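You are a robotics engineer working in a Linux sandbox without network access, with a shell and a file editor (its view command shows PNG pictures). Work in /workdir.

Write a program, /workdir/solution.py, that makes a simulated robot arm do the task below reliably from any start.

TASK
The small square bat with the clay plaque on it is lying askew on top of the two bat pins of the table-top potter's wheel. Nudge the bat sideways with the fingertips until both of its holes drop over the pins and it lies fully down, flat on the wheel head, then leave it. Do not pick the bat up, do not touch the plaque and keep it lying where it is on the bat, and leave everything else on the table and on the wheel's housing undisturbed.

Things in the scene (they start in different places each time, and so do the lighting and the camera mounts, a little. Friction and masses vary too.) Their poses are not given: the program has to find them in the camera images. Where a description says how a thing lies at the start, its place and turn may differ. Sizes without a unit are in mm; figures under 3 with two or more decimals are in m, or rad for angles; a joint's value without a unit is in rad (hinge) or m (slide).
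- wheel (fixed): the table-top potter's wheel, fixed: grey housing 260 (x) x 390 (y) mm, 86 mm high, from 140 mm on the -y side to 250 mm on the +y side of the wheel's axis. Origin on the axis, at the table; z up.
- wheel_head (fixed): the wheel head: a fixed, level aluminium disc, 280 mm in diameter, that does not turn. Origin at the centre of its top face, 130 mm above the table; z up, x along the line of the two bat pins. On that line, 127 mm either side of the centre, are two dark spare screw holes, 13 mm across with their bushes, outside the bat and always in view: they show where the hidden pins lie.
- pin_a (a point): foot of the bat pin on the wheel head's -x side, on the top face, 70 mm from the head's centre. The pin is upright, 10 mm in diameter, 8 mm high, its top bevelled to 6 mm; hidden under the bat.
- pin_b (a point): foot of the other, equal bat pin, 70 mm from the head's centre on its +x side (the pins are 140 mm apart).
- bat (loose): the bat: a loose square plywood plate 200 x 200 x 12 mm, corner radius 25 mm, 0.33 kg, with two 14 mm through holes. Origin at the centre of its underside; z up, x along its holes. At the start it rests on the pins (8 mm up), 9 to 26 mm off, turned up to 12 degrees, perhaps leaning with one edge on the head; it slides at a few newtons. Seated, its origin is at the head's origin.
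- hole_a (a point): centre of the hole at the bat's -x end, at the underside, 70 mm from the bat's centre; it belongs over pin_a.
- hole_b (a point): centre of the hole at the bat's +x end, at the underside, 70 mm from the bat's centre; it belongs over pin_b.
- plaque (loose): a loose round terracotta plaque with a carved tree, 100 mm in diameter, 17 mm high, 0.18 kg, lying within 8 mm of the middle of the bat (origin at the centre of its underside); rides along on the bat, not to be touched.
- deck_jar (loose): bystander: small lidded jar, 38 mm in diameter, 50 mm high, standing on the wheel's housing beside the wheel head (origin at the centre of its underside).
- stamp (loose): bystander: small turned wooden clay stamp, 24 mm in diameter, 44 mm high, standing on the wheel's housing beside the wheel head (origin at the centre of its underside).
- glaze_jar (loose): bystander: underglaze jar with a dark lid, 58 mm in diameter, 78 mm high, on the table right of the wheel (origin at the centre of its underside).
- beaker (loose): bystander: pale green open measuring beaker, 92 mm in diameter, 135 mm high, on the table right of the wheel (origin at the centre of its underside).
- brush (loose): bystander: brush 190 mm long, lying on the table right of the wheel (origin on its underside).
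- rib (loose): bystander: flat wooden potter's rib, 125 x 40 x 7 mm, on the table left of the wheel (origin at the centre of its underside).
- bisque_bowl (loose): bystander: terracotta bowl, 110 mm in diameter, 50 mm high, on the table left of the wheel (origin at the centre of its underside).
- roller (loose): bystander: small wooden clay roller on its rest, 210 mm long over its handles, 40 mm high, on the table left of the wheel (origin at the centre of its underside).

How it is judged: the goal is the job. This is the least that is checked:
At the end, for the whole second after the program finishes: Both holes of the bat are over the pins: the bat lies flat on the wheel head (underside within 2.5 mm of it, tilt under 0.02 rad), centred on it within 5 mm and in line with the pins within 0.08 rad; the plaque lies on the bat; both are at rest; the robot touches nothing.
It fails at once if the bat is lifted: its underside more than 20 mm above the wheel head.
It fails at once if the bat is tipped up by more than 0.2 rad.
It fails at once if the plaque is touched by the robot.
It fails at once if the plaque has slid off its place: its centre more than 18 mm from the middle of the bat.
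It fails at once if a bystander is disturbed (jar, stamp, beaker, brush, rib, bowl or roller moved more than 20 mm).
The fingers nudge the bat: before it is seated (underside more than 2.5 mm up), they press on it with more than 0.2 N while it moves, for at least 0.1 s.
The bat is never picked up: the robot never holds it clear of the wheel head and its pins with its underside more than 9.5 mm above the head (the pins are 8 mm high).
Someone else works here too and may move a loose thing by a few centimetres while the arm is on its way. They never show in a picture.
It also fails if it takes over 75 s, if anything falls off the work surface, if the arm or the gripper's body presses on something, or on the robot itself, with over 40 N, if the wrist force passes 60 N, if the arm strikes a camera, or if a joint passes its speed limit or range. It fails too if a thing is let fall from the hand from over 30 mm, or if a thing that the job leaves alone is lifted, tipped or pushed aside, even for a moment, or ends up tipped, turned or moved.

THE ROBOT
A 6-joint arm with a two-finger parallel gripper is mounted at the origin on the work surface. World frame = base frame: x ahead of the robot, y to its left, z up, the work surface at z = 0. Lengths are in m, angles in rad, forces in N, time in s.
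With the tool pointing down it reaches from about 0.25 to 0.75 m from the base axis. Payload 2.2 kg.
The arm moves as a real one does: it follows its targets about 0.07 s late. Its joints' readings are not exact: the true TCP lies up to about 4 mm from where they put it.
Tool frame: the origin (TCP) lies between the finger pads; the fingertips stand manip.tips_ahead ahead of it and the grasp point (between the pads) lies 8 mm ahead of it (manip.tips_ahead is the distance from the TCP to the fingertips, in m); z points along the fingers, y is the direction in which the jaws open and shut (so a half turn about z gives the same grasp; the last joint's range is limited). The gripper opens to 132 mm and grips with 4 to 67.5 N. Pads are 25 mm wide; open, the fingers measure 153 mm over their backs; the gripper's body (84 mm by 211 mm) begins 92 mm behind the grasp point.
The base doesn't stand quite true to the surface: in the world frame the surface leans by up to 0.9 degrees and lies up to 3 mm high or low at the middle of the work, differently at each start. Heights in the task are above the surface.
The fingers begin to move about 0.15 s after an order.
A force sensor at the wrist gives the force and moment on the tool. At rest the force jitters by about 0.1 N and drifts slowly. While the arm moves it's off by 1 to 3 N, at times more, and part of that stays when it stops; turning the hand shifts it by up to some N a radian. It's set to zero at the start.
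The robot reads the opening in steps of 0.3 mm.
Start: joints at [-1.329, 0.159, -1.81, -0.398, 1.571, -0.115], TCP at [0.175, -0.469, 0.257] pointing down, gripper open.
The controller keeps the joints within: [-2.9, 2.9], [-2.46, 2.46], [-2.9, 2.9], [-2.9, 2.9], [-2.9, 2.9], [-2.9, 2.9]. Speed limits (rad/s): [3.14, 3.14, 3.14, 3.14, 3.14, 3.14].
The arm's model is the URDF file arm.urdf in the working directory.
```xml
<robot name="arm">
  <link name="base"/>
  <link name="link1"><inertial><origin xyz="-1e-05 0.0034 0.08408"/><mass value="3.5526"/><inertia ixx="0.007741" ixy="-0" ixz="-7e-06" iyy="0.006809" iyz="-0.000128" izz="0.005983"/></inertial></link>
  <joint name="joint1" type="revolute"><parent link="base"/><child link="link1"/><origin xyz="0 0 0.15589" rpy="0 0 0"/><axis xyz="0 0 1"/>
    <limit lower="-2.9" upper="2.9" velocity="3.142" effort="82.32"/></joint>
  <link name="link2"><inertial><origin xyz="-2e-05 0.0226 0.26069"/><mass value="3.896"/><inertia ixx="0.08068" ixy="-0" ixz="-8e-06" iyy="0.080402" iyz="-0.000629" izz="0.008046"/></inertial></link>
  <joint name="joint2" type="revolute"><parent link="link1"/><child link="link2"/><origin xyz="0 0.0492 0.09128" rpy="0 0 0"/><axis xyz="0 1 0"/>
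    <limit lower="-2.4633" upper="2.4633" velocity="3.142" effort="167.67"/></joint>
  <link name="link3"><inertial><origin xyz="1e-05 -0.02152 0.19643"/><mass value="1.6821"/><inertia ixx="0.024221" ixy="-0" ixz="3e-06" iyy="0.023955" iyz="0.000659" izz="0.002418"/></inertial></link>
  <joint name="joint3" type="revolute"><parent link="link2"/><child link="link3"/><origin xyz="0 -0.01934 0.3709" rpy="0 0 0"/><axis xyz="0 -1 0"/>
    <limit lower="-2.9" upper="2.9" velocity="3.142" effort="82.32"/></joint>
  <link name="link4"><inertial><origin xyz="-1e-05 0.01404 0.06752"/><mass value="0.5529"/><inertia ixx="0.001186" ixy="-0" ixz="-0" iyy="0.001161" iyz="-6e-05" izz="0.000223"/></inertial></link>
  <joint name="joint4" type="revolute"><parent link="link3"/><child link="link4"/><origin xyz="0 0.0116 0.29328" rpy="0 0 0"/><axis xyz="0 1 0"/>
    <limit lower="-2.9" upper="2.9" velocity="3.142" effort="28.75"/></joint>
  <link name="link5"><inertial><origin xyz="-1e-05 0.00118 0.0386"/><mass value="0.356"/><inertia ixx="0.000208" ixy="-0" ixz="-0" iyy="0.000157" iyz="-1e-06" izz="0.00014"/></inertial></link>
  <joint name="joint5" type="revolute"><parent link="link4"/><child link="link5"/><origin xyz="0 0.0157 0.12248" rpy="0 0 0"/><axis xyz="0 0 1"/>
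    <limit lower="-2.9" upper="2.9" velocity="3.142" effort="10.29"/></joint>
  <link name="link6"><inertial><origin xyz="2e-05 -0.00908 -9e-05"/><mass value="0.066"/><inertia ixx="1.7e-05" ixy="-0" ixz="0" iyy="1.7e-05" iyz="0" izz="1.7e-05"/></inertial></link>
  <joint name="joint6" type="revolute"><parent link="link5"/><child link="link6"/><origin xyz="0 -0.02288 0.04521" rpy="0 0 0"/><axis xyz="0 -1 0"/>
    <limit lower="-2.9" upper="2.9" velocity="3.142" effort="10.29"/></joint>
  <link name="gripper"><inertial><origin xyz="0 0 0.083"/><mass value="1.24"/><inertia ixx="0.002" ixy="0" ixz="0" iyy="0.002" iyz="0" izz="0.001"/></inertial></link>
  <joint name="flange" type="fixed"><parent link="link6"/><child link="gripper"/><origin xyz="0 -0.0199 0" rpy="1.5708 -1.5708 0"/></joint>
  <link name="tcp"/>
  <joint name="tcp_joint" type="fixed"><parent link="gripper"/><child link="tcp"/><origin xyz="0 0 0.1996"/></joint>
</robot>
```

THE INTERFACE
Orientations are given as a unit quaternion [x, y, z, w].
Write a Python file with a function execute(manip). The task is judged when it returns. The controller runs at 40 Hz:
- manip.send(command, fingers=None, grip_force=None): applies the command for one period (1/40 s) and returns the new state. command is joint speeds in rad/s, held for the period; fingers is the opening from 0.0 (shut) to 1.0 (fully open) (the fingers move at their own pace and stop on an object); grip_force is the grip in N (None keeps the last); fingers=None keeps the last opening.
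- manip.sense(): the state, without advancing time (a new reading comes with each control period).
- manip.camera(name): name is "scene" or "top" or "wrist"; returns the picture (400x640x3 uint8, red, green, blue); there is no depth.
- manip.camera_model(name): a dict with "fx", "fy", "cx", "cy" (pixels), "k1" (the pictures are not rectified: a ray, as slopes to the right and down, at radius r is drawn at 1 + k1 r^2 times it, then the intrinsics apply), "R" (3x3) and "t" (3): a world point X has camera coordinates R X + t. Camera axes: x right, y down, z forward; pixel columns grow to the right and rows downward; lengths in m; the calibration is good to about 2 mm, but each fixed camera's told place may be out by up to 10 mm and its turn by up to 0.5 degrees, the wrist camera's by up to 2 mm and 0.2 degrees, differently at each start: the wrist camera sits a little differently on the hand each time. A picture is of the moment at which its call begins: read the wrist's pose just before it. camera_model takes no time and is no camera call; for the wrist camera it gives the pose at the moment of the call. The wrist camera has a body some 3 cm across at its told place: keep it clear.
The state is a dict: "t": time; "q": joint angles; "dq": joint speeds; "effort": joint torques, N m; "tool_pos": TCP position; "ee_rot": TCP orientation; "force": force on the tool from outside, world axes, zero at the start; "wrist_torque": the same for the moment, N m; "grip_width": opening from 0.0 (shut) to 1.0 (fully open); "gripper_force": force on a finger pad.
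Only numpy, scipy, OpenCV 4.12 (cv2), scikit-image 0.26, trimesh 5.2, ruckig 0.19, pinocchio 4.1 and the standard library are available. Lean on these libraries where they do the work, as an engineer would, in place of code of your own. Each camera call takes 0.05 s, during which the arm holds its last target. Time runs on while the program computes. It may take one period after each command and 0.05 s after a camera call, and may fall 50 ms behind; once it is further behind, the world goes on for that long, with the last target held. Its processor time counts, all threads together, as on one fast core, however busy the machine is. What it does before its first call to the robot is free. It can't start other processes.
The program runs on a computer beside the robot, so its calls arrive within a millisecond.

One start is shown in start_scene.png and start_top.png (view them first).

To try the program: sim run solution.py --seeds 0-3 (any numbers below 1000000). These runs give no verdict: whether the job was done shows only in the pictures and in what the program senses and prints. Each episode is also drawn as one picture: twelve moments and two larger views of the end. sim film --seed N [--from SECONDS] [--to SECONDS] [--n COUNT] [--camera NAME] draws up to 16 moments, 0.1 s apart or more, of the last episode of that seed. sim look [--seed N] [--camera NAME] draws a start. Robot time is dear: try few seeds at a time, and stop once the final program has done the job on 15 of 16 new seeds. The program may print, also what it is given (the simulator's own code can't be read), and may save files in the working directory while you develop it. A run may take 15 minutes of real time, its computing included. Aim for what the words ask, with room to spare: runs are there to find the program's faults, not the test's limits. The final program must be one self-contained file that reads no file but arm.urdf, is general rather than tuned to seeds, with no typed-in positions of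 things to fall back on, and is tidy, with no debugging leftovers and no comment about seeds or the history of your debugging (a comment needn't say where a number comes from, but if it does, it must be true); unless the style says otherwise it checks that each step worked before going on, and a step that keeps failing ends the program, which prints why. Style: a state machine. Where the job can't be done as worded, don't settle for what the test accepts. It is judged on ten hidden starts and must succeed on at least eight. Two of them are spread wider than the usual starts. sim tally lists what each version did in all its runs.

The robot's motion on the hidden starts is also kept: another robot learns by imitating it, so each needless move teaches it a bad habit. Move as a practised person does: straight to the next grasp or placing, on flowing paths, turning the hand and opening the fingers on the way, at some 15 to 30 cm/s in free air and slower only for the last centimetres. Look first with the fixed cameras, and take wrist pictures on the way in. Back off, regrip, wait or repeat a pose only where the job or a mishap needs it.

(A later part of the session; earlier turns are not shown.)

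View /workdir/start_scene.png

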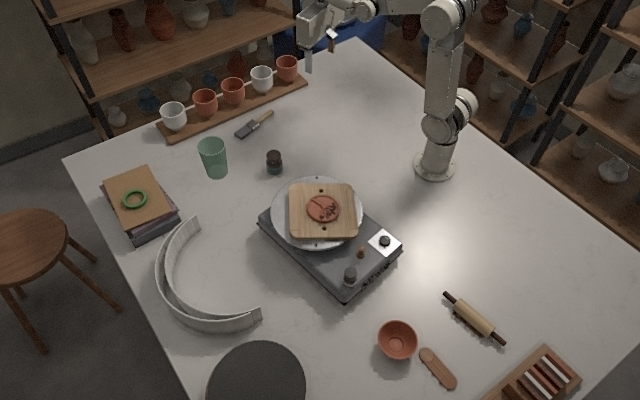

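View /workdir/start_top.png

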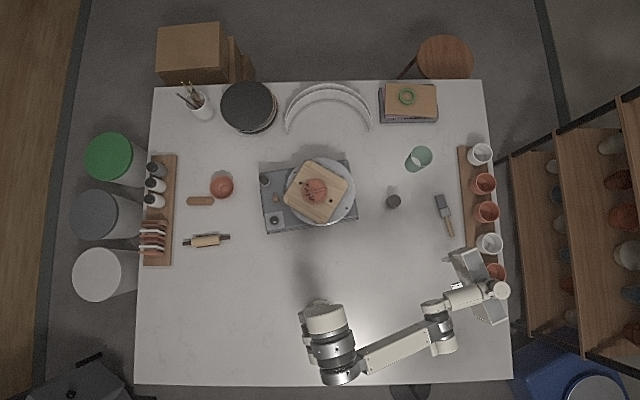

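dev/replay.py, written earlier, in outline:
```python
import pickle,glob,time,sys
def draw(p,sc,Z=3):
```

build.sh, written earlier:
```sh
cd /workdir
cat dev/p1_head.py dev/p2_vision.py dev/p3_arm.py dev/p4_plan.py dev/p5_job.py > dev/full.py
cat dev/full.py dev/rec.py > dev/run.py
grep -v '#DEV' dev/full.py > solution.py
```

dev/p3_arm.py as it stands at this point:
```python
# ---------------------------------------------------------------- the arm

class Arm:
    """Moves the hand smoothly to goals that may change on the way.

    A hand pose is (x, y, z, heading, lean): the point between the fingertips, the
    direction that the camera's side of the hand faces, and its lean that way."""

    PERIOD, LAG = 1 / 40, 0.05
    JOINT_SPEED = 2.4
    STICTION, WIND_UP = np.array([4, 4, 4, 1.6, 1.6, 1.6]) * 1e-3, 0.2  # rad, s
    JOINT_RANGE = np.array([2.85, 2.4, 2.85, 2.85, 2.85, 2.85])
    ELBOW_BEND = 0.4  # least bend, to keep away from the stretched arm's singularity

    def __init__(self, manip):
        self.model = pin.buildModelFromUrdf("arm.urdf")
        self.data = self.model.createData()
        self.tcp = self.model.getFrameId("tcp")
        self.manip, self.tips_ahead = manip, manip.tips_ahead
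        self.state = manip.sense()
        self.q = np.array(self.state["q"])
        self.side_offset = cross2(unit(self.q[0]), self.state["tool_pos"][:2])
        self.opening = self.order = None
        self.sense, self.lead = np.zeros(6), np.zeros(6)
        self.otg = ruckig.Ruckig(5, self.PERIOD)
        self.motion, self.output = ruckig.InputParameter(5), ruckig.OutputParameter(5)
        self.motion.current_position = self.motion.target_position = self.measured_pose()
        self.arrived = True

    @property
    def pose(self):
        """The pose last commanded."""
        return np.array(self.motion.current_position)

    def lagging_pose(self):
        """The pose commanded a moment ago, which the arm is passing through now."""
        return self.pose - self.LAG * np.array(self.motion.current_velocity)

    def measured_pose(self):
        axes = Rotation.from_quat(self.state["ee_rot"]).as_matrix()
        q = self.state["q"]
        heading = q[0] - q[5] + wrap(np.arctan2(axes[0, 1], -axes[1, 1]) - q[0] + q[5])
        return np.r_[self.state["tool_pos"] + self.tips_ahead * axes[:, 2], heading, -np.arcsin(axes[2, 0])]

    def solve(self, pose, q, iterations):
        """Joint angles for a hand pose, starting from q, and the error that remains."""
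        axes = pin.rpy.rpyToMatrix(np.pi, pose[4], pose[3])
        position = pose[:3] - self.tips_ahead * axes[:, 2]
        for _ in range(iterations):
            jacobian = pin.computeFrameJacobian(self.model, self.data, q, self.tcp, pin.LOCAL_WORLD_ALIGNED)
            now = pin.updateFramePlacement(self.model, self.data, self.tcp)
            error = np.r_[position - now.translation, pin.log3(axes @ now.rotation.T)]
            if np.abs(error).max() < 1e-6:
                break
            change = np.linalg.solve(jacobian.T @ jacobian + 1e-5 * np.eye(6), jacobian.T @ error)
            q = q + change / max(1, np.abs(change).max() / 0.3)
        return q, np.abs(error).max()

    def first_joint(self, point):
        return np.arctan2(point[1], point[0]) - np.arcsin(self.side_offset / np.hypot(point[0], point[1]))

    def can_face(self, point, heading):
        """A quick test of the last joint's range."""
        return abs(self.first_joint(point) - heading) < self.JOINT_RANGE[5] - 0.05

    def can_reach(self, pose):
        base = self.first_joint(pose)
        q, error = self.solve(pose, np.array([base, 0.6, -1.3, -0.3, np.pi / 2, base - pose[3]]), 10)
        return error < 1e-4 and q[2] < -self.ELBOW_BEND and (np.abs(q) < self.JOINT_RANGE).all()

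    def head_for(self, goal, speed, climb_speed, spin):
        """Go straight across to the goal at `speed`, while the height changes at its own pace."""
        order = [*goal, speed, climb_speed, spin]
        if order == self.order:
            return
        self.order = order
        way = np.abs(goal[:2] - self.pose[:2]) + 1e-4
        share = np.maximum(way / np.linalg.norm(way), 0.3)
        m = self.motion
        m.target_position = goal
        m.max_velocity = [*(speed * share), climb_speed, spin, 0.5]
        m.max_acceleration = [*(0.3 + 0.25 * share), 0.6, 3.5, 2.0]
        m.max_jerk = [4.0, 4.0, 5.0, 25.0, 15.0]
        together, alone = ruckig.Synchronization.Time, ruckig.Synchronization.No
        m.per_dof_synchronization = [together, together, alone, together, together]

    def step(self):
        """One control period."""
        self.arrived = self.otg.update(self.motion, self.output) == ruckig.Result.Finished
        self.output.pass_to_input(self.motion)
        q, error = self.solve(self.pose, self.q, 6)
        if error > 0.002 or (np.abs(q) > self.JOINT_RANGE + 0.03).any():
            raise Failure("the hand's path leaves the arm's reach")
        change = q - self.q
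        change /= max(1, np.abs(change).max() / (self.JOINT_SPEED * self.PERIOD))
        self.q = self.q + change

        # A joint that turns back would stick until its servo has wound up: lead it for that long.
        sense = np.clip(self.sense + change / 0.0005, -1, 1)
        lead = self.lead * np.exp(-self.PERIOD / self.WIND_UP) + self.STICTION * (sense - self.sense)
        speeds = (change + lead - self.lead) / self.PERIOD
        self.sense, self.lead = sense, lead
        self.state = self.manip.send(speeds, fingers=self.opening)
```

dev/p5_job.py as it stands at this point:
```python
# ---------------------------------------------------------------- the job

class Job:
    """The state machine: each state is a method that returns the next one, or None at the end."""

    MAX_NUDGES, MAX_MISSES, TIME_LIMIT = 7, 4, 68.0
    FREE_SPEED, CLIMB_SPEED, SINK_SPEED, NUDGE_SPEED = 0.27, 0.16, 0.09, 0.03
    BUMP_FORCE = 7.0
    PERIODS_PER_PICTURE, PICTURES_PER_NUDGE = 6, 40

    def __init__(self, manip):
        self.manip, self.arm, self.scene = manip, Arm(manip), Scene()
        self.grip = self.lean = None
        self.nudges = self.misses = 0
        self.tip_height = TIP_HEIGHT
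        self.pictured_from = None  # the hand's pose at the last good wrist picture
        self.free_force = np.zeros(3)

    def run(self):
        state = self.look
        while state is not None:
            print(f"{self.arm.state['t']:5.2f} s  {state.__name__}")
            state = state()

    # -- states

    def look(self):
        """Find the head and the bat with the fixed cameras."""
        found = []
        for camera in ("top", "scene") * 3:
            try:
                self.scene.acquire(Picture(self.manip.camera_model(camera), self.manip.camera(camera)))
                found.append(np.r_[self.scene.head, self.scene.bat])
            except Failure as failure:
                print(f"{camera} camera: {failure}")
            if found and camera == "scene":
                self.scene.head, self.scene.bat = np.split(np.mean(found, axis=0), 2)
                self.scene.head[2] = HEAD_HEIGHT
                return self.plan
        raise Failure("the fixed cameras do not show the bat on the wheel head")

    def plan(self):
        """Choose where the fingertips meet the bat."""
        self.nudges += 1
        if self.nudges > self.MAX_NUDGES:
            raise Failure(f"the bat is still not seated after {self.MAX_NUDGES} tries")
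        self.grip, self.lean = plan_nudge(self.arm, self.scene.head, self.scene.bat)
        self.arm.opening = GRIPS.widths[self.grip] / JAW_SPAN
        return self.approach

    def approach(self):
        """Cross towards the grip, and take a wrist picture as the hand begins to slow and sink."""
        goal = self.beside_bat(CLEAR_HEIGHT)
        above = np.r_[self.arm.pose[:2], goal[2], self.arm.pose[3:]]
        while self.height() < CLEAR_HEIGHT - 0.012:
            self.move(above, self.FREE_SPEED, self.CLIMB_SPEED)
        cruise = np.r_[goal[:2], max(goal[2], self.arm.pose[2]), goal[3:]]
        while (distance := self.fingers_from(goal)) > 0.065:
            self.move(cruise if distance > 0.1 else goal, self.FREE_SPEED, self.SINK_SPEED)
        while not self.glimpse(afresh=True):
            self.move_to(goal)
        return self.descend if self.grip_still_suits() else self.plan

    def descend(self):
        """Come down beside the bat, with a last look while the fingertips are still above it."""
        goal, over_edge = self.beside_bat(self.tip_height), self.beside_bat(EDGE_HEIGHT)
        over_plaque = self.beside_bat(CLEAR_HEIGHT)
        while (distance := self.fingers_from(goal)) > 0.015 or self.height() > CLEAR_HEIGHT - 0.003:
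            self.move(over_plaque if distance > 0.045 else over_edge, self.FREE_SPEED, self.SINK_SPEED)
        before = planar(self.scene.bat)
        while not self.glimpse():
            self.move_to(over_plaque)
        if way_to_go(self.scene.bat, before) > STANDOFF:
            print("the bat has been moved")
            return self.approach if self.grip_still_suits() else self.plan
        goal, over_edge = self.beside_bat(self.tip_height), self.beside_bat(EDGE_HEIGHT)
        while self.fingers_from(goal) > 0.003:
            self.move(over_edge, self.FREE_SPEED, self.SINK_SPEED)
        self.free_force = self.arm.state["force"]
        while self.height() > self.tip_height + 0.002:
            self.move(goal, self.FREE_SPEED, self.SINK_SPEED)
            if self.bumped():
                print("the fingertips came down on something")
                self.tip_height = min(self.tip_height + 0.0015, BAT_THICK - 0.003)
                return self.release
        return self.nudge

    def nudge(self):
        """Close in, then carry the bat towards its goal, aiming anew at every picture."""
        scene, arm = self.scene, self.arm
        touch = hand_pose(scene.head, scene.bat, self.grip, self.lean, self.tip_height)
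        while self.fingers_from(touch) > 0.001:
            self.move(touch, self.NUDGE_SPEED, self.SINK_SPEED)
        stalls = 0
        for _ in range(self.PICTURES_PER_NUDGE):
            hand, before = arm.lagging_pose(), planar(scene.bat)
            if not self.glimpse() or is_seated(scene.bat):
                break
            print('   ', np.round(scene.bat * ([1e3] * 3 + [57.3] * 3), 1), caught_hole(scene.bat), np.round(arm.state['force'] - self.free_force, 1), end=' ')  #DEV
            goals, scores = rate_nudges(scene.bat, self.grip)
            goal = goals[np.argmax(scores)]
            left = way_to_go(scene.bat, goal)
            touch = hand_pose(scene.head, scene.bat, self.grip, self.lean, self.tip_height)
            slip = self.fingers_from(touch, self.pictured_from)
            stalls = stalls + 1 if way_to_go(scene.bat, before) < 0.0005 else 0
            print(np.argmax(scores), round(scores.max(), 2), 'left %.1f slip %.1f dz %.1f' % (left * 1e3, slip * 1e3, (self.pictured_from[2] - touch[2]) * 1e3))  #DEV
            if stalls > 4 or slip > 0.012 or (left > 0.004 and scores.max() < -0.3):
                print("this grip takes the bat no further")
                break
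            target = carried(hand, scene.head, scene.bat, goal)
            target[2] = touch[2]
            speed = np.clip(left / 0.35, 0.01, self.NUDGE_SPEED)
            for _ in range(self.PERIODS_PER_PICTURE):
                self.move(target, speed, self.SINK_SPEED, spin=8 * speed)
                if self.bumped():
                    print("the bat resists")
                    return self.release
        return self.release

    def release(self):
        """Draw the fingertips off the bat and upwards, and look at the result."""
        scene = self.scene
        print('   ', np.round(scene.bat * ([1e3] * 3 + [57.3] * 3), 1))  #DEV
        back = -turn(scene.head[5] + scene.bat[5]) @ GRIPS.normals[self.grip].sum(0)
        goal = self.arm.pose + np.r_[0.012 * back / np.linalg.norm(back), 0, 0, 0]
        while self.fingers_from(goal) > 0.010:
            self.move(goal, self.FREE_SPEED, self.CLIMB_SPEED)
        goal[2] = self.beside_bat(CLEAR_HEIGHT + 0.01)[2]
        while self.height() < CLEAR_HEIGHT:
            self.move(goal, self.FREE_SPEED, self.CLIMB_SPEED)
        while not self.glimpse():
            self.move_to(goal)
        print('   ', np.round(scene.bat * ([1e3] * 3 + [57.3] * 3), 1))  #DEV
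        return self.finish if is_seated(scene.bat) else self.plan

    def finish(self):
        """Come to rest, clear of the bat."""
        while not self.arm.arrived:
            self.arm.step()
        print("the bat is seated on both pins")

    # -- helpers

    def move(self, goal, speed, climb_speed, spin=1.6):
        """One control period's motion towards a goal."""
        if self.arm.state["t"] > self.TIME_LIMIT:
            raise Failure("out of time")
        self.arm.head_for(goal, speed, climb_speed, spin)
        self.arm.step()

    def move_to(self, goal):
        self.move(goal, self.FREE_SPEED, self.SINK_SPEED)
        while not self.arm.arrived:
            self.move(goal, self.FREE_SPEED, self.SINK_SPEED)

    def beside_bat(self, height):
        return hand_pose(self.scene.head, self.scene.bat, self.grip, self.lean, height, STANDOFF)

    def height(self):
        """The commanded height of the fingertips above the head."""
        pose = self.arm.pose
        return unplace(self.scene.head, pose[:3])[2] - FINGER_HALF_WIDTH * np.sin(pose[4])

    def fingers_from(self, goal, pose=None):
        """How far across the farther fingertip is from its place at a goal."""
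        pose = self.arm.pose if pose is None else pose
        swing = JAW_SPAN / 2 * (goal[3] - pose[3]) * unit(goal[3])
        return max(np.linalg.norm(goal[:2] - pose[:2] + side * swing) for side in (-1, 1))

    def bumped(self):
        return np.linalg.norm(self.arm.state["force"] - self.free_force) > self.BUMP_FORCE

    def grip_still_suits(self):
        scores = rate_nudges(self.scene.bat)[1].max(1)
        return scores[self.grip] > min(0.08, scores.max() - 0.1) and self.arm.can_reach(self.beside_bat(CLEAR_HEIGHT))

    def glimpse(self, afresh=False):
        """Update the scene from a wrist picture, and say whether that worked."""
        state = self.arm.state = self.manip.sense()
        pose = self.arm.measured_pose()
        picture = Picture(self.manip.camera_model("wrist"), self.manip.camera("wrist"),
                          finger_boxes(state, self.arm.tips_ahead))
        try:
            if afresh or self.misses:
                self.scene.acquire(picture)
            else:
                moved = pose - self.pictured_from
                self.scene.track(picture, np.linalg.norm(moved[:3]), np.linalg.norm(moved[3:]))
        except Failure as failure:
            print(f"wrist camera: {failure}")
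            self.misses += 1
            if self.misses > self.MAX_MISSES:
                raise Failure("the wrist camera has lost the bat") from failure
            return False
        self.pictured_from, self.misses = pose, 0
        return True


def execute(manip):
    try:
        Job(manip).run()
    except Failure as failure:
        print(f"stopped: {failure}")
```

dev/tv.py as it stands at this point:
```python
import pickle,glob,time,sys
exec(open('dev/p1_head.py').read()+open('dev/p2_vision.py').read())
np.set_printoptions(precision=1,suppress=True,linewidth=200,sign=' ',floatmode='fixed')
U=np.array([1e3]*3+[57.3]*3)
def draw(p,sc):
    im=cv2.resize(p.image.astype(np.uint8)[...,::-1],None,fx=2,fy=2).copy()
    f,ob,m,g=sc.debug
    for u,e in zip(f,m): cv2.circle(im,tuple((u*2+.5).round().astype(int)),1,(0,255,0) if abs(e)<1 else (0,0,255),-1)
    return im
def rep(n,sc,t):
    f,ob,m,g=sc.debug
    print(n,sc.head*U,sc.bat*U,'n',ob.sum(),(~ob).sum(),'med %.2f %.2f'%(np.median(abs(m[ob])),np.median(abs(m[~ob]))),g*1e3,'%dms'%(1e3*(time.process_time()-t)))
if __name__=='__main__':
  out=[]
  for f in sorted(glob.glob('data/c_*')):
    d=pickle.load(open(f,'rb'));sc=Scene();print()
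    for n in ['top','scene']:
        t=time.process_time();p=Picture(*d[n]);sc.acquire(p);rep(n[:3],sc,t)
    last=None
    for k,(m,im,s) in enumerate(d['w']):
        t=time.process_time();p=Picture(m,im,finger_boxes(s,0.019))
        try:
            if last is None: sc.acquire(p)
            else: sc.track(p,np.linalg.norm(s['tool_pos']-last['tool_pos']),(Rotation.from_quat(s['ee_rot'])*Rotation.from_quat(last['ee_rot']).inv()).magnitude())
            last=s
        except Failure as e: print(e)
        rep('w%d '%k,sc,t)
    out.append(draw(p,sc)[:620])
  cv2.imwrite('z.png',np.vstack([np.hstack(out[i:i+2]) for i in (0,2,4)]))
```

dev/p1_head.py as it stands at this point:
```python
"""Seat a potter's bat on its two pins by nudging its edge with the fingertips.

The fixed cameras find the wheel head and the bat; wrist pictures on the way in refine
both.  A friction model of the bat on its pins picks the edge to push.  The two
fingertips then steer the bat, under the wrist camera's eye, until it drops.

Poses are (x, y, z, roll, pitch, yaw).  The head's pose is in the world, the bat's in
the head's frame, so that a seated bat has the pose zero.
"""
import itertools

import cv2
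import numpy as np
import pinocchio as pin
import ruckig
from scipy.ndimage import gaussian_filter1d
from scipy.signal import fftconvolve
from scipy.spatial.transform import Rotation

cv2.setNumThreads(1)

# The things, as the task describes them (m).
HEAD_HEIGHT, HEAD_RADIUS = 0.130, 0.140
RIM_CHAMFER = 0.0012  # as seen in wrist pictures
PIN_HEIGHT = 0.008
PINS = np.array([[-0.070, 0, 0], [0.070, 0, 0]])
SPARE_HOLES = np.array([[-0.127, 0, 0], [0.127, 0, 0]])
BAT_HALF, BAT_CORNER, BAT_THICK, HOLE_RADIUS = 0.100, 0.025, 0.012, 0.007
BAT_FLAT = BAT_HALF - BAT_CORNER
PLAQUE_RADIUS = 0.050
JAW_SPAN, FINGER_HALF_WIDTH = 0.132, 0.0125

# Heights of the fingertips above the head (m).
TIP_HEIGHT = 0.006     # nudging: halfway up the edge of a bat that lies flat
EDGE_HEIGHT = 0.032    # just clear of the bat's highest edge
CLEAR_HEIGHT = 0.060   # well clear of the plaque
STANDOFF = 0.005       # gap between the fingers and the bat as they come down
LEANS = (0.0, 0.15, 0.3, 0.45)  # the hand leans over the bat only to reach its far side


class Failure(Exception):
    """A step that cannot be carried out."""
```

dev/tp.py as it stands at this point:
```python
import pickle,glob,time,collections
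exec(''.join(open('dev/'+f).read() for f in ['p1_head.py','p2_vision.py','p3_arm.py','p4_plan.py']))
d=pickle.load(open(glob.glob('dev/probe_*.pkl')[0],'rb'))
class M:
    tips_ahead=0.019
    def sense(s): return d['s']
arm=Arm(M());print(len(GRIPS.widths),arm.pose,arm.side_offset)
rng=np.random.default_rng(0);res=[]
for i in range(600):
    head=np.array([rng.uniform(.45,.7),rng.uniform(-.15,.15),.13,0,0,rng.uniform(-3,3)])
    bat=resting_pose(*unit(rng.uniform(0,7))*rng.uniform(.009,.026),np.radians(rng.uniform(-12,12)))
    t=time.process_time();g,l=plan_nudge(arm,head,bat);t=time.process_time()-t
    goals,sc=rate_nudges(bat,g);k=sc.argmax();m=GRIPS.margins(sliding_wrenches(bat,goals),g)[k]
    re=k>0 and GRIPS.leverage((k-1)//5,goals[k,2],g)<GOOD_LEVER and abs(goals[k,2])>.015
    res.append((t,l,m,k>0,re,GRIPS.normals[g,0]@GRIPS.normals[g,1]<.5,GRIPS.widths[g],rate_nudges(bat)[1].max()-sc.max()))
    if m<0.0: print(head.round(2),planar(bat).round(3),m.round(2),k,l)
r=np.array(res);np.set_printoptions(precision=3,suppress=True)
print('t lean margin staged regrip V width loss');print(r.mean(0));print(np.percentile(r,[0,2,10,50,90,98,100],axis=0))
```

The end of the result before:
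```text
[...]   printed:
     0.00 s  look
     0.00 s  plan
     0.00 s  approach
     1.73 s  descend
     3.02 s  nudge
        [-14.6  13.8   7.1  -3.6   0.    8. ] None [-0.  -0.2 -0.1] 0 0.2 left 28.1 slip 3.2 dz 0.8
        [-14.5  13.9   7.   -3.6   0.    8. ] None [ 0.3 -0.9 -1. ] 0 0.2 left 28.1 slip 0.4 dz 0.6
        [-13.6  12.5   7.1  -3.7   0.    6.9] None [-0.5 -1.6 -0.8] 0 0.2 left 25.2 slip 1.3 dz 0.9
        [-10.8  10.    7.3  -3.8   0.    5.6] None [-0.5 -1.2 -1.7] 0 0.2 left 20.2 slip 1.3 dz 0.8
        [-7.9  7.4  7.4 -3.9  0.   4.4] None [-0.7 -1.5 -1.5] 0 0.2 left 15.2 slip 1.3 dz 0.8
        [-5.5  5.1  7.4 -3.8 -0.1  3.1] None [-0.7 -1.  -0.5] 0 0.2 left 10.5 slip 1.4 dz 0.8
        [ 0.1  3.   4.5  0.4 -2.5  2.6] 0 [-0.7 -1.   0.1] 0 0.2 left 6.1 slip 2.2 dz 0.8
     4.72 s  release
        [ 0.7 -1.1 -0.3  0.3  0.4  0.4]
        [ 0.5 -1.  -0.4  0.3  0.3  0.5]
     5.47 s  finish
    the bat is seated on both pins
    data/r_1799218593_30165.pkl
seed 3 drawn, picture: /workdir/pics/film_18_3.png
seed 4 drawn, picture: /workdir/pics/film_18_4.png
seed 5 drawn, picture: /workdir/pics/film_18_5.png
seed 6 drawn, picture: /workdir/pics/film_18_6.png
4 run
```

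```bash
cd /workdir; cat > dev/prof.py <<'E'
import pickle,glob,sys,numpy as np,cv2
rows=[]
for a in sys.argv[1:]:
    d=pickle.load(open(glob.glob('data/r_*%s*'%a)[0],'rb'))
    t=np.array([s['t'] for c,s in d['log']]);p=np.array([s['tool_pos'] for c,s in d['log']]);q=np.array([s['q'] for c,s in d['log']])
    v=np.gradient(p,t,axis=0);im=np.full((330,1700,3),255,np.uint8);T=max(7,t[-1])
    def pl(x,y,c): cv2.polylines(im,[np.int32(np.c_[x,y])],False,c,1,cv2.LINE_AA)
    X=t/T*1100
    pl(X,320-np.hypot(v[:,0],v[:,1])*1000,(255,0,0));pl(X,320-abs(v[:,2])*1000,(0,0,255));pl(X,320-np.linalg.norm(v,axis=1)*1000,(0,0,0));pl(X,320-(p[:,2]-.149)*2000,(0,160,0))
    pl(X,320-abs(np.gradient(q[:,0]-q[:,5],t))*150,(200,0,200))
    for n,m,i,s in d['pics']: cv2.circle(im,(int(s['t']/T*1100),325),2,(0,0,0),-1)
    e=p[-1];pl(1300-(p[:,1]-e[1])*2000,165-(p[:,0]-e[0])*2000,(0,0,0)) 
    im[:, :1105][0]=0
    rows.append(im)
cv2.imwrite('z.png',np.vstack(rows))
E
python3 dev/prof.py 8587 8588 8589 8593
```

View /workdir/z.png

View /workdir/pics/film_18_5.png

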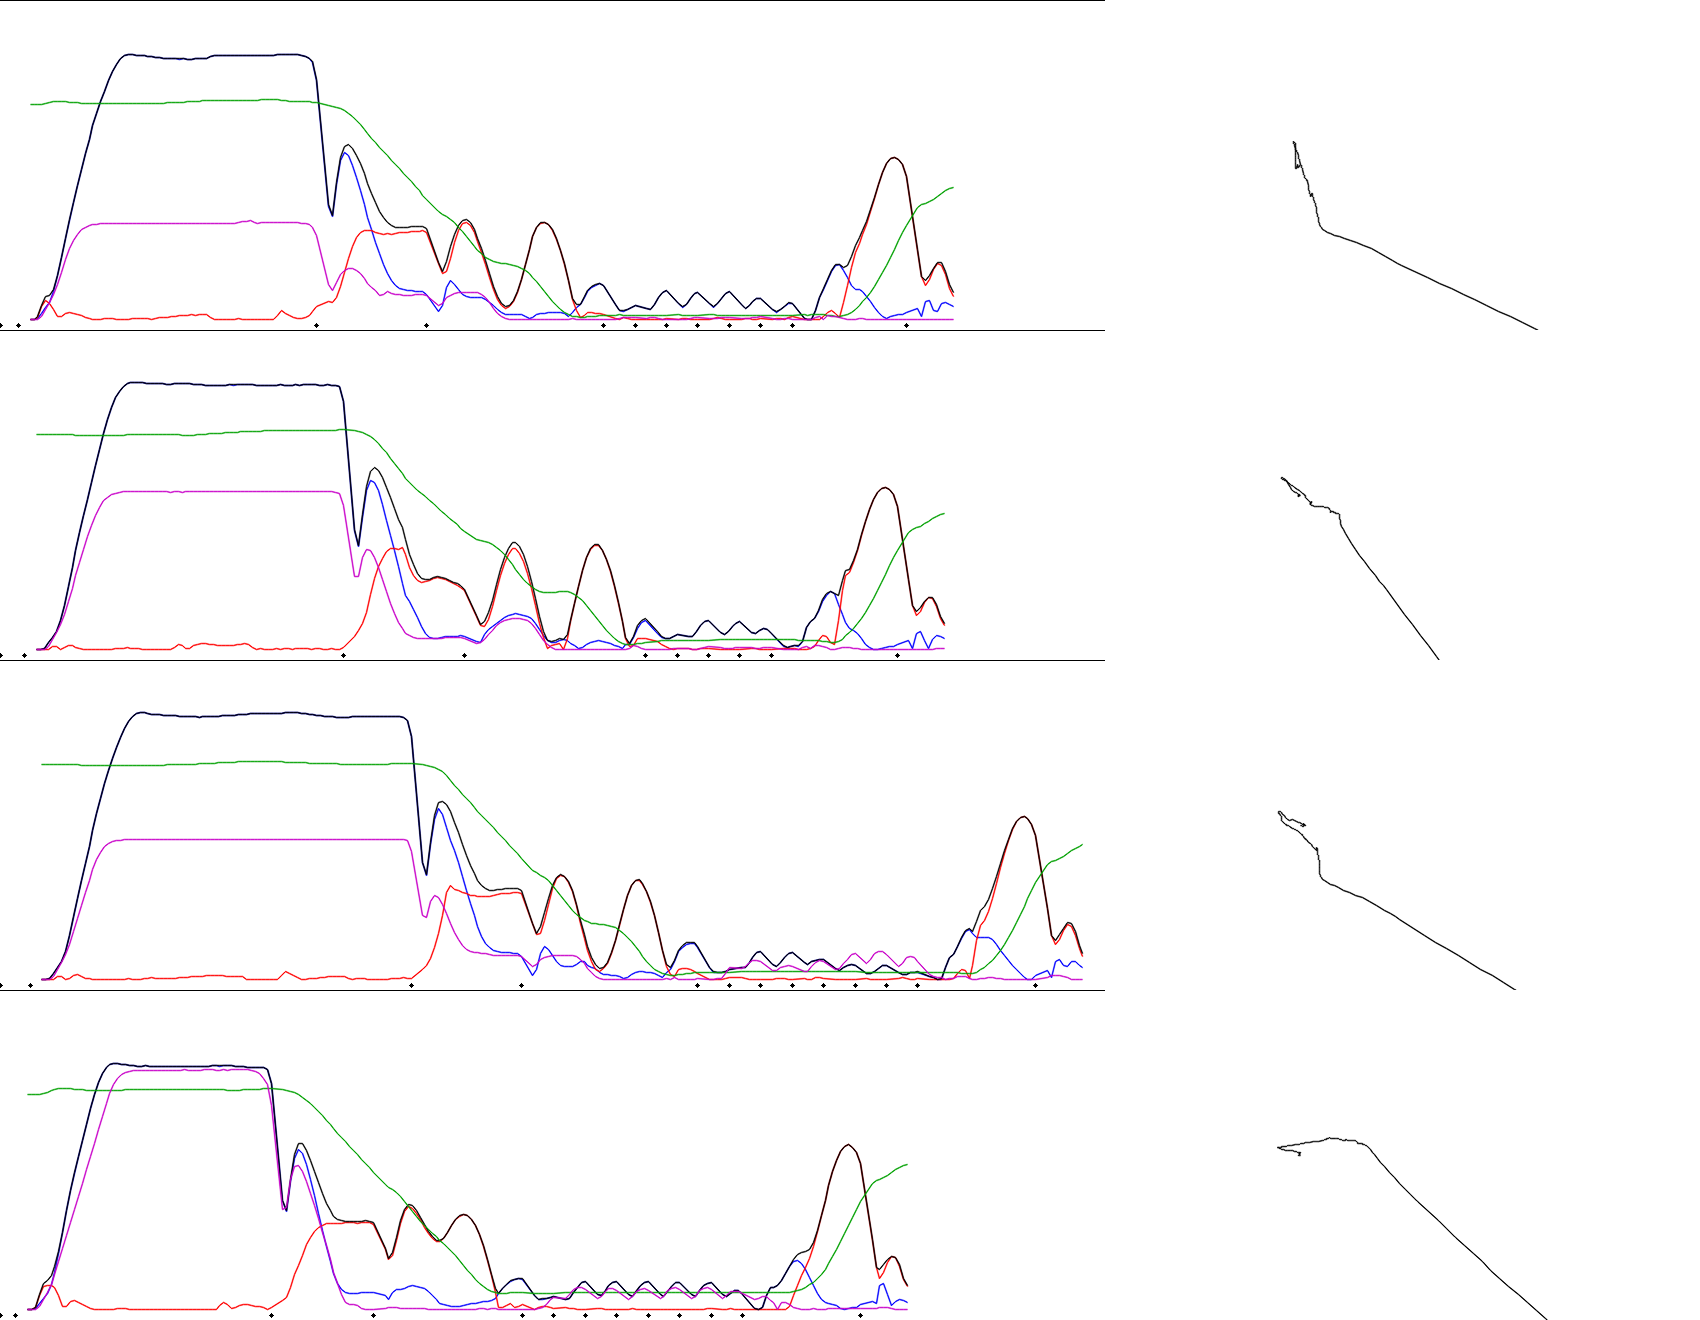

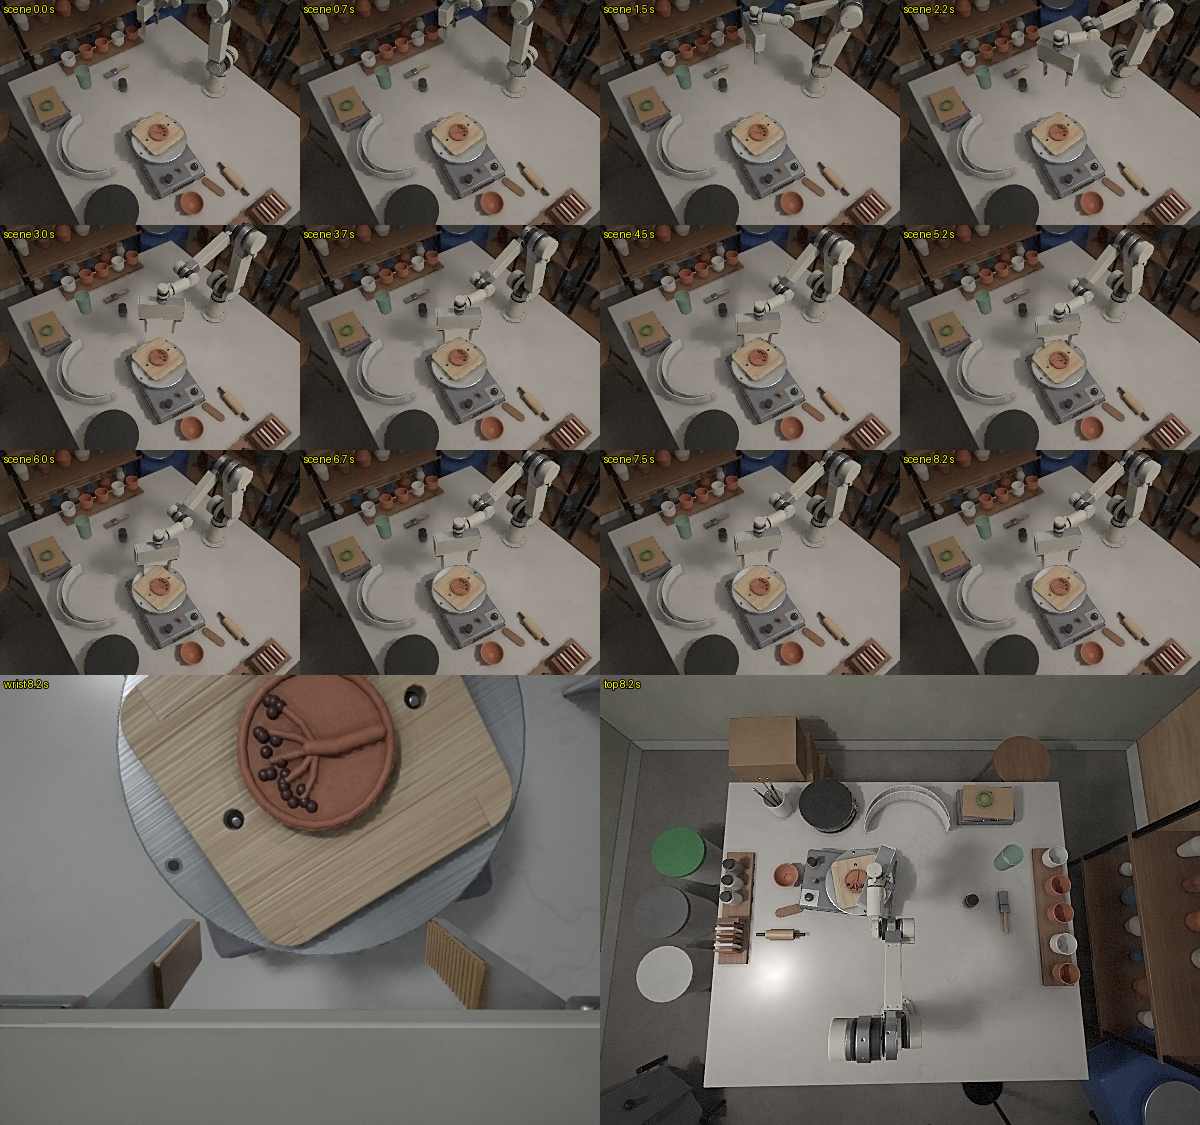

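```bash
cd /workdir; python3 - <<'E'
s=open('dev/p3_arm.py').read()
s=s.replace('''class Arm:
''','''PERIOD = 1 / 40


class Glide:
    """Jerk-limited motion of some coordinates to a goal, which they all reach together."""

    def __init__(self, position, acceleration, jerk):
        count = len(position)
        self.generator = ruckig.Ruckig(count, PERIOD)
        self.now, self.next = ruckig.InputParameter(count), ruckig.OutputParameter(count)
        self.now.current_position = position
        self.now.max_acceleration, self.now.max_jerk = acceleration, jerk

    def head_for(self, goal, speeds):
        self.now.target_position, self.now.max_velocity = goal, speeds

    def step(self):
        """Advance by one period, and say whether the goal is reached."""
        result = self.generator.update(self.now, self.next)
        self.next.pass_to_input(self.now)
        return result == ruckig.Result.Finished


class Arm:
''')
s=s.replace("    PERIOD, LAG = 1 / 40, 0.05\n","    ACROSS = [0, 1, 3, 4]\n    LAG = 0.05\n").replace("self.PERIOD","PERIOD")
a=s.index("        self.otg =");b=s.index("    def measured_pose")
s=s[:a]+'''        self.pose, self.velocity = self.measured_pose(), np.zeros(5)  # as commanded
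        self.across = Glide(self.pose[self.ACROSS], [0.5, 0.5, 3.5, 2.0], [4.0, 4.0, 25.0, 15.0])
        self.up = Glide(self.pose[2:3], [0.5], [4.0])
        self.arrived = True

    def lagging_pose(self):
        """The pose commanded a moment ago, which the arm is passing through now."""
        return self.pose - self.LAG * self.velocity

'''+s[b:]
a=s.index("        m = self.motion");b=s.index("        q, error = self.solve(self.pose, self.q, 6)")
s=s[:a]+'''        self.across.head_for(goal[self.ACROSS], [*(speed * share), spin, 0.5])
        self.up.head_for(goal[2:3], [climb_speed])

    def ease_off(self):
        """Go on at the lower speed that a picture's pause has left the arm with."""
        now = self.across.now
        now.current_velocity = 0.55 * np.array(now.current_velocity)
        now.current_acceleration = np.zeros(4)

    def step(self):
        """One control period."""
        self.arrived = all([self.across.step(), self.up.step()])
        pose = np.insert(self.across.now.current_position, 2, self.up.now.current_position)
        self.pose, self.velocity = pose, (pose - self.pose) / PERIOD
'''+s[b:]
open('dev/p3_arm.py','w').write(s)

s=open('dev/p5_job.py').read()
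s=s.replace('''        while not self.glimpse(afresh=True):
            self.move_to(goal)
''','''        while not self.glimpse(afresh=True):
            self.move_to(goal)
        self.arm.ease_off()
''')
s=s.replace("self.move(cruise if distance > 0.1 else goal","self.move(cruise if distance > 0.13 else goal")
a=s.index("    def descend");b=s.index("    def nudge")
s=s[:a]+s[a:b].replace("self.FREE_SPEED","self.NEAR_SPEED").replace("self.move(over_plaque if distance > 0.045 else over_edge,","self.move(over_plaque if distance > 0.045 else goal if distance < 0.015 else over_edge,")+s[b:]
s=s.replace('''        goal[2] = self.beside_bat(CLEAR_HEIGHT + 0.01)[2]
        while self.height() < CLEAR_HEIGHT:
            self.move(goal, self.FREE_SPEED, self.CLIMB_SPEED)
        while not self.glimpse():
            self.move_to(goal)
''','''        goal[2] = self.beside_bat(CLEAR_HEIGHT)[2]
        self.move_to(goal)
        while not self.glimpse():
            self.move_to(goal)
''')
s=s.replace('''        return self.finish if is_seated(scene.bat) else self.plan
''','''        if not is_seated(scene.bat):
            return self.plan
        print("the bat is seated on both pins")
        return None
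''')
a=s.index("    def finish");b=s.index("    # -- helpers")
s=s[:a]+s[b:]
s=s.replace('''        self.move(goal, self.FREE_SPEED, self.SINK_SPEED)
        while not self.arm.arrived:
            self.move(goal, self.FREE_SPEED, self.SINK_SPEED)
''','''        self.move(goal, self.NEAR_SPEED, self.CLIMB_SPEED)
        while not self.arm.arrived:
            self.move(goal, self.NEAR_SPEED, self.CLIMB_SPEED)
''')
s=s.replace("> 0.010:\n            self.move(goal, self.FREE_SPEED,","> 0.010:\n            self.move(goal, self.NEAR_SPEED,")
s=s.replace("FREE_SPEED, CLIMB_SPEED, SINK_SPEED, NUDGE_SPEED = 0.27, 0.16, 0.09, 0.03","FREE_SPEED, NEAR_SPEED, NUDGE_SPEED = 0.27, 0.16, 0.03\n    CLIMB_SPEED, SINK_SPEED = 0.16, 0.09")
open('dev/p5_job.py','w').write(s)
s=open('dev/p1_head.py').read()
s=s.replace("TIP_HEIGHT = 0.006     # nudging: halfway","TIP_HEIGHT = 0.0055    # nudging: about halfway")
open('dev/p1_head.py','w').write(s)
E
sh dev/build.sh
for s in $(seq 10 49); do sim look --seed $s --camera top >/dev/null; done
cat > dev/screen.py <<'E'
import sys;sys.path.insert(0,'dev')
from replay import *
d=pickle.load(open(glob.glob('dev/probe_*.pkl')[0],'rb'))
class M:
    tips_ahead=0.019
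    def sense(s): return d['s']
arm=Arm(M())
for s in range(int(sys.argv[1]),int(sys.argv[2])):
    sc=Scene()
    try:
        sc.acquire(Picture(d['top'][0],cv2.imread(f'pics/look_{s}.png')[...,::-1].copy()))
        g,l=plan_nudge(arm,sc.head,sc.bat);h=hand_pose(sc.head,sc.bat,g,l,.006);goals,r=rate_nudges(sc.bat,g)
        print(s,(sc.head*U)[[0,1,5]],sc.bat*U,'r %.2f head %.2f lean %.2f goal %d score %.2f'%(np.hypot(*h[:2]),h[3],l,r.argmax(),r.max()))
    except Failure as e: print(s,e)
E
OMP_NUM_THREADS=1 python3 dev/screen.py 10 50
```

```text
10 [ 622.1 -108.3   30.3] [-15.5  -8.1   7.3   4.1   0.0   2.1] r 0.61 head 1.01 lean 0.00 goal 0 score 0.20
11 [ 614.0  175.1   31.1] [-17.4 -14.0   7.0   4.1   0.0   0.6] r 0.56 head 1.00 lean 0.00 goal 0 score 0.20
12 [595.2  44.1  -4.8] [-18.7 -16.3   6.9   3.7   0.1   7.1] r 0.49 head 0.49 lean 0.00 goal 0 score 0.20
13 [602.7 -25.8  87.3] [ 11.5   2.4   7.8  -4.4  -0.0 -10.0] r 0.53 head -0.67 lean 0.00 goal 0 score 0.20
14 [518.9 -31.7 107.9] [-14.2 -17.5   6.9   3.7   0.0   7.9] r 0.63 head 2.47 lean 0.00 goal 0 score 0.20
15 [523.9 -75.6 121.0] [ 9.2 12.3  8.8  4.7 -0.1  4.4] r 0.42 head -0.51 lean 0.00 goal 0 score 0.20
16 [602.8 -82.6  32.8] [ 15.6 -16.2   6.9   3.8  -0.0   2.9] r 0.73 head -2.99 lean 0.00 goal 0 score 0.10
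17 [ 536.4 -107.1   10.7] [ 12.5 -13.1   7.1   3.8   0.0   5.3] r 0.65 head 2.30 lean 0.00 goal 0 score 0.20
18 [ 581.1  175.8  178.0] [-11.9 -14.2   7.0   4.0   0.0  -1.2] r 0.70 head -2.07 lean 0.00 goal 0 score 0.20
19 [ 556.8  105.0  173.3] [16.4 -0.5  7.9  3.5 -0.0 -5.3] r 0.45 head -0.21 lean 0.00 goal 0 score 0.20
20 [ 527.6  125.7   28.4] [-17.5  -7.4   7.5   4.1   0.0   4.1] r 0.42 head 0.57 lean 0.00 goal 0 score 0.20
21 [596.6 -52.5 124.7] [ 9.8 -0.1  8.0 -0.1  0.0 -9.6] r 0.49 head 0.08 lean 0.00 goal 0 score 0.19
22 [653.2 -77.5  64.4] [-15.9   1.0   8.0  -0.9   0.0  -3.5] r 0.61 head 1.06 lean 0.00 goal 0 score 0.20
23 [ 614.9   28.7   31.1] [-15.2 -10.8   7.2   4.1   0.0  -1.9] r 0.57 head 1.06 lean 0.00 goal 0 score 0.20
24 [613.9 -39.2  98.3] [  9.1 -10.4   7.3   4.2   0.0  10.0] r 0.68 head -2.21 lean 0.00 goal 0 score 0.20
25 [ 498.7   53.5   67.9] [-15.3  13.1   7.1  -3.9   0.0  -3.6] r 0.39 head 0.27 lean 0.00 goal 0 score 0.20
26 [ 587.1   41.0   65.2] [-11.5 -17.8   6.9   3.7  -0.0  -7.2] r 0.63 head 1.86 lean 0.00 goal 0 score 0.20
27 [541.7 -46.6 143.0] [12.5 10.3  7.3 -3.9 -0.0  7.1] r 0.43 head -0.12 lean 0.00 goal 0 score 0.20
28 [537.3 -25.0 130.5] [-8.8  8.9  7.3 -4.0  0.0  2.4] r 0.52 head 1.19 lean 0.00 goal 0 score 0.20
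29 [542.4 -93.1  45.6] [-13.7  -3.8   7.5   7.4  -0.0   3.4] r 0.50 head 0.85 lean 0.00 goal 0 score 0.20
30 [608.6 -85.0  62.4] [-18.8   7.0   8.0   0.9  -0.0  10.9] r 0.51 head 0.15 lean 0.00 goal 0 score 0.20
31 [ 534.8   82.9   55.4] [17.0 -0.3  8.0  1.5 -0.0  1.1] r 0.64 head -2.15 lean 0.00 goal 0 score 0.20
32 [522.9 -85.2 185.0] [-10.9  -0.6   7.9   4.7   0.1 -10.3] r 0.59 head -2.07 lean 0.00 goal 0 score 0.20
33 [ 623.0   45.9  145.5] [12.8 18.1  6.8 -3.7 -0.0  3.9] r 0.51 head -0.09 lean 0.00 goal 0 score 0.20
34 [ 637.2   61.7  160.6] [16.9 14.9  7.0 -3.7 -0.0 -7.7] r 0.53 head 0.25 lean 0.00 goal 0 score 0.20
35 [ 612.4   46.0  128.5] [  9.4 -13.4   7.1   3.9  -0.0  -2.1] r 0.63 head -1.38 lean 0.00 goal 0 score 0.20
36 [ 626.3   23.6   32.4] [-9.8 14.9  7.0 -3.8  0.0  5.0] r 0.53 head -0.47 lean 0.00 goal 0 score 0.20
37 [526.3 -40.4 182.0] [-14.0   2.2   7.9  -3.3  -0.0 -10.2] r 0.60 head -2.26 lean 0.00 goal 0 score 0.20
38 [532.9 -54.6  76.8] [-18.1  -7.2   7.4   4.1  -0.0   3.7] r 0.54 head 1.41 lean 0.00 goal 0 score 0.20
39 [ 519.5  103.4  107.5] [-13.8  -7.6   7.5   3.9  -0.0  -9.2] r 0.60 head 2.50 lean 0.00 goal 0 score 0.20
40 [ 640.2  102.7   47.1] [12.9  3.6  7.8 -3.1 -0.1  8.0] r 0.74 head -2.18 lean 0.00 goal 6 score 0.17
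41 [665.5 -21.5 105.8] [ 8.3 -2.2  8.1 -3.8 -0.0 10.2] r 0.72 head -2.24 lean 0.00 goal 1 score 0.17
42 [ 460.3    2.2  106.4] [-12.6   3.1   8.0  -0.3   0.0   8.7] r 0.42 head 0.89 lean 0.00 goal 0 score 0.20
43 [ 586.9   36.4  139.7] [-14.8  -5.1   7.9   1.2  -0.0  -2.0] r 0.69 head 2.40 lean 0.00 goal 3 score 0.17
44 [ 539.1   42.4   43.8] [13.0  6.9  7.5 -3.9 -0.0  8.0] r 0.63 head -2.24 lean 0.00 goal 0 score 0.20
45 [573.9 -54.9 102.1] [14.2 10.6  8.3  3.0 -0.0  0.0] r 0.50 head -0.91 lean 0.00 goal 0 score 0.20
46 [534.1  -8.5 114.6] [ 14.2 -12.6   7.2   3.8  -0.0   6.7] r 0.57 head -1.75 lean 0.00 goal 0 score 0.20
47 [511.3 -24.0  15.2] [ 16.9 -11.1   7.2   3.7   0.0 -10.1] r 0.59 head -2.27 lean 0.00 goal 0 score 0.10
48 [ 636.9   21.6    0.6] [-12.3  15.1   7.0  -3.8   0.1   3.4] r 0.58 head -1.06 lean 0.00 goal 0 score 0.20
[ WARN:0@5.990] global loadsave.cpp:275 findDecoder imread_('pics/look_49.png'): can't open/read file: check file path/integrity
Traceback (most recent call last):
  File "/workdir/dev/screen.py", line 11, in <module>
    sc.acquire(Picture(d['top'][0],cv2.imread(f'pics/look_{s}.png')[...,::-1].copy()))
                                   ~~~~~~~~~~~~~~~~~~~~~~~~~~~~~~~~^^^^^^^^^^
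TypeError: 'NoneType' object is not subscriptable
```

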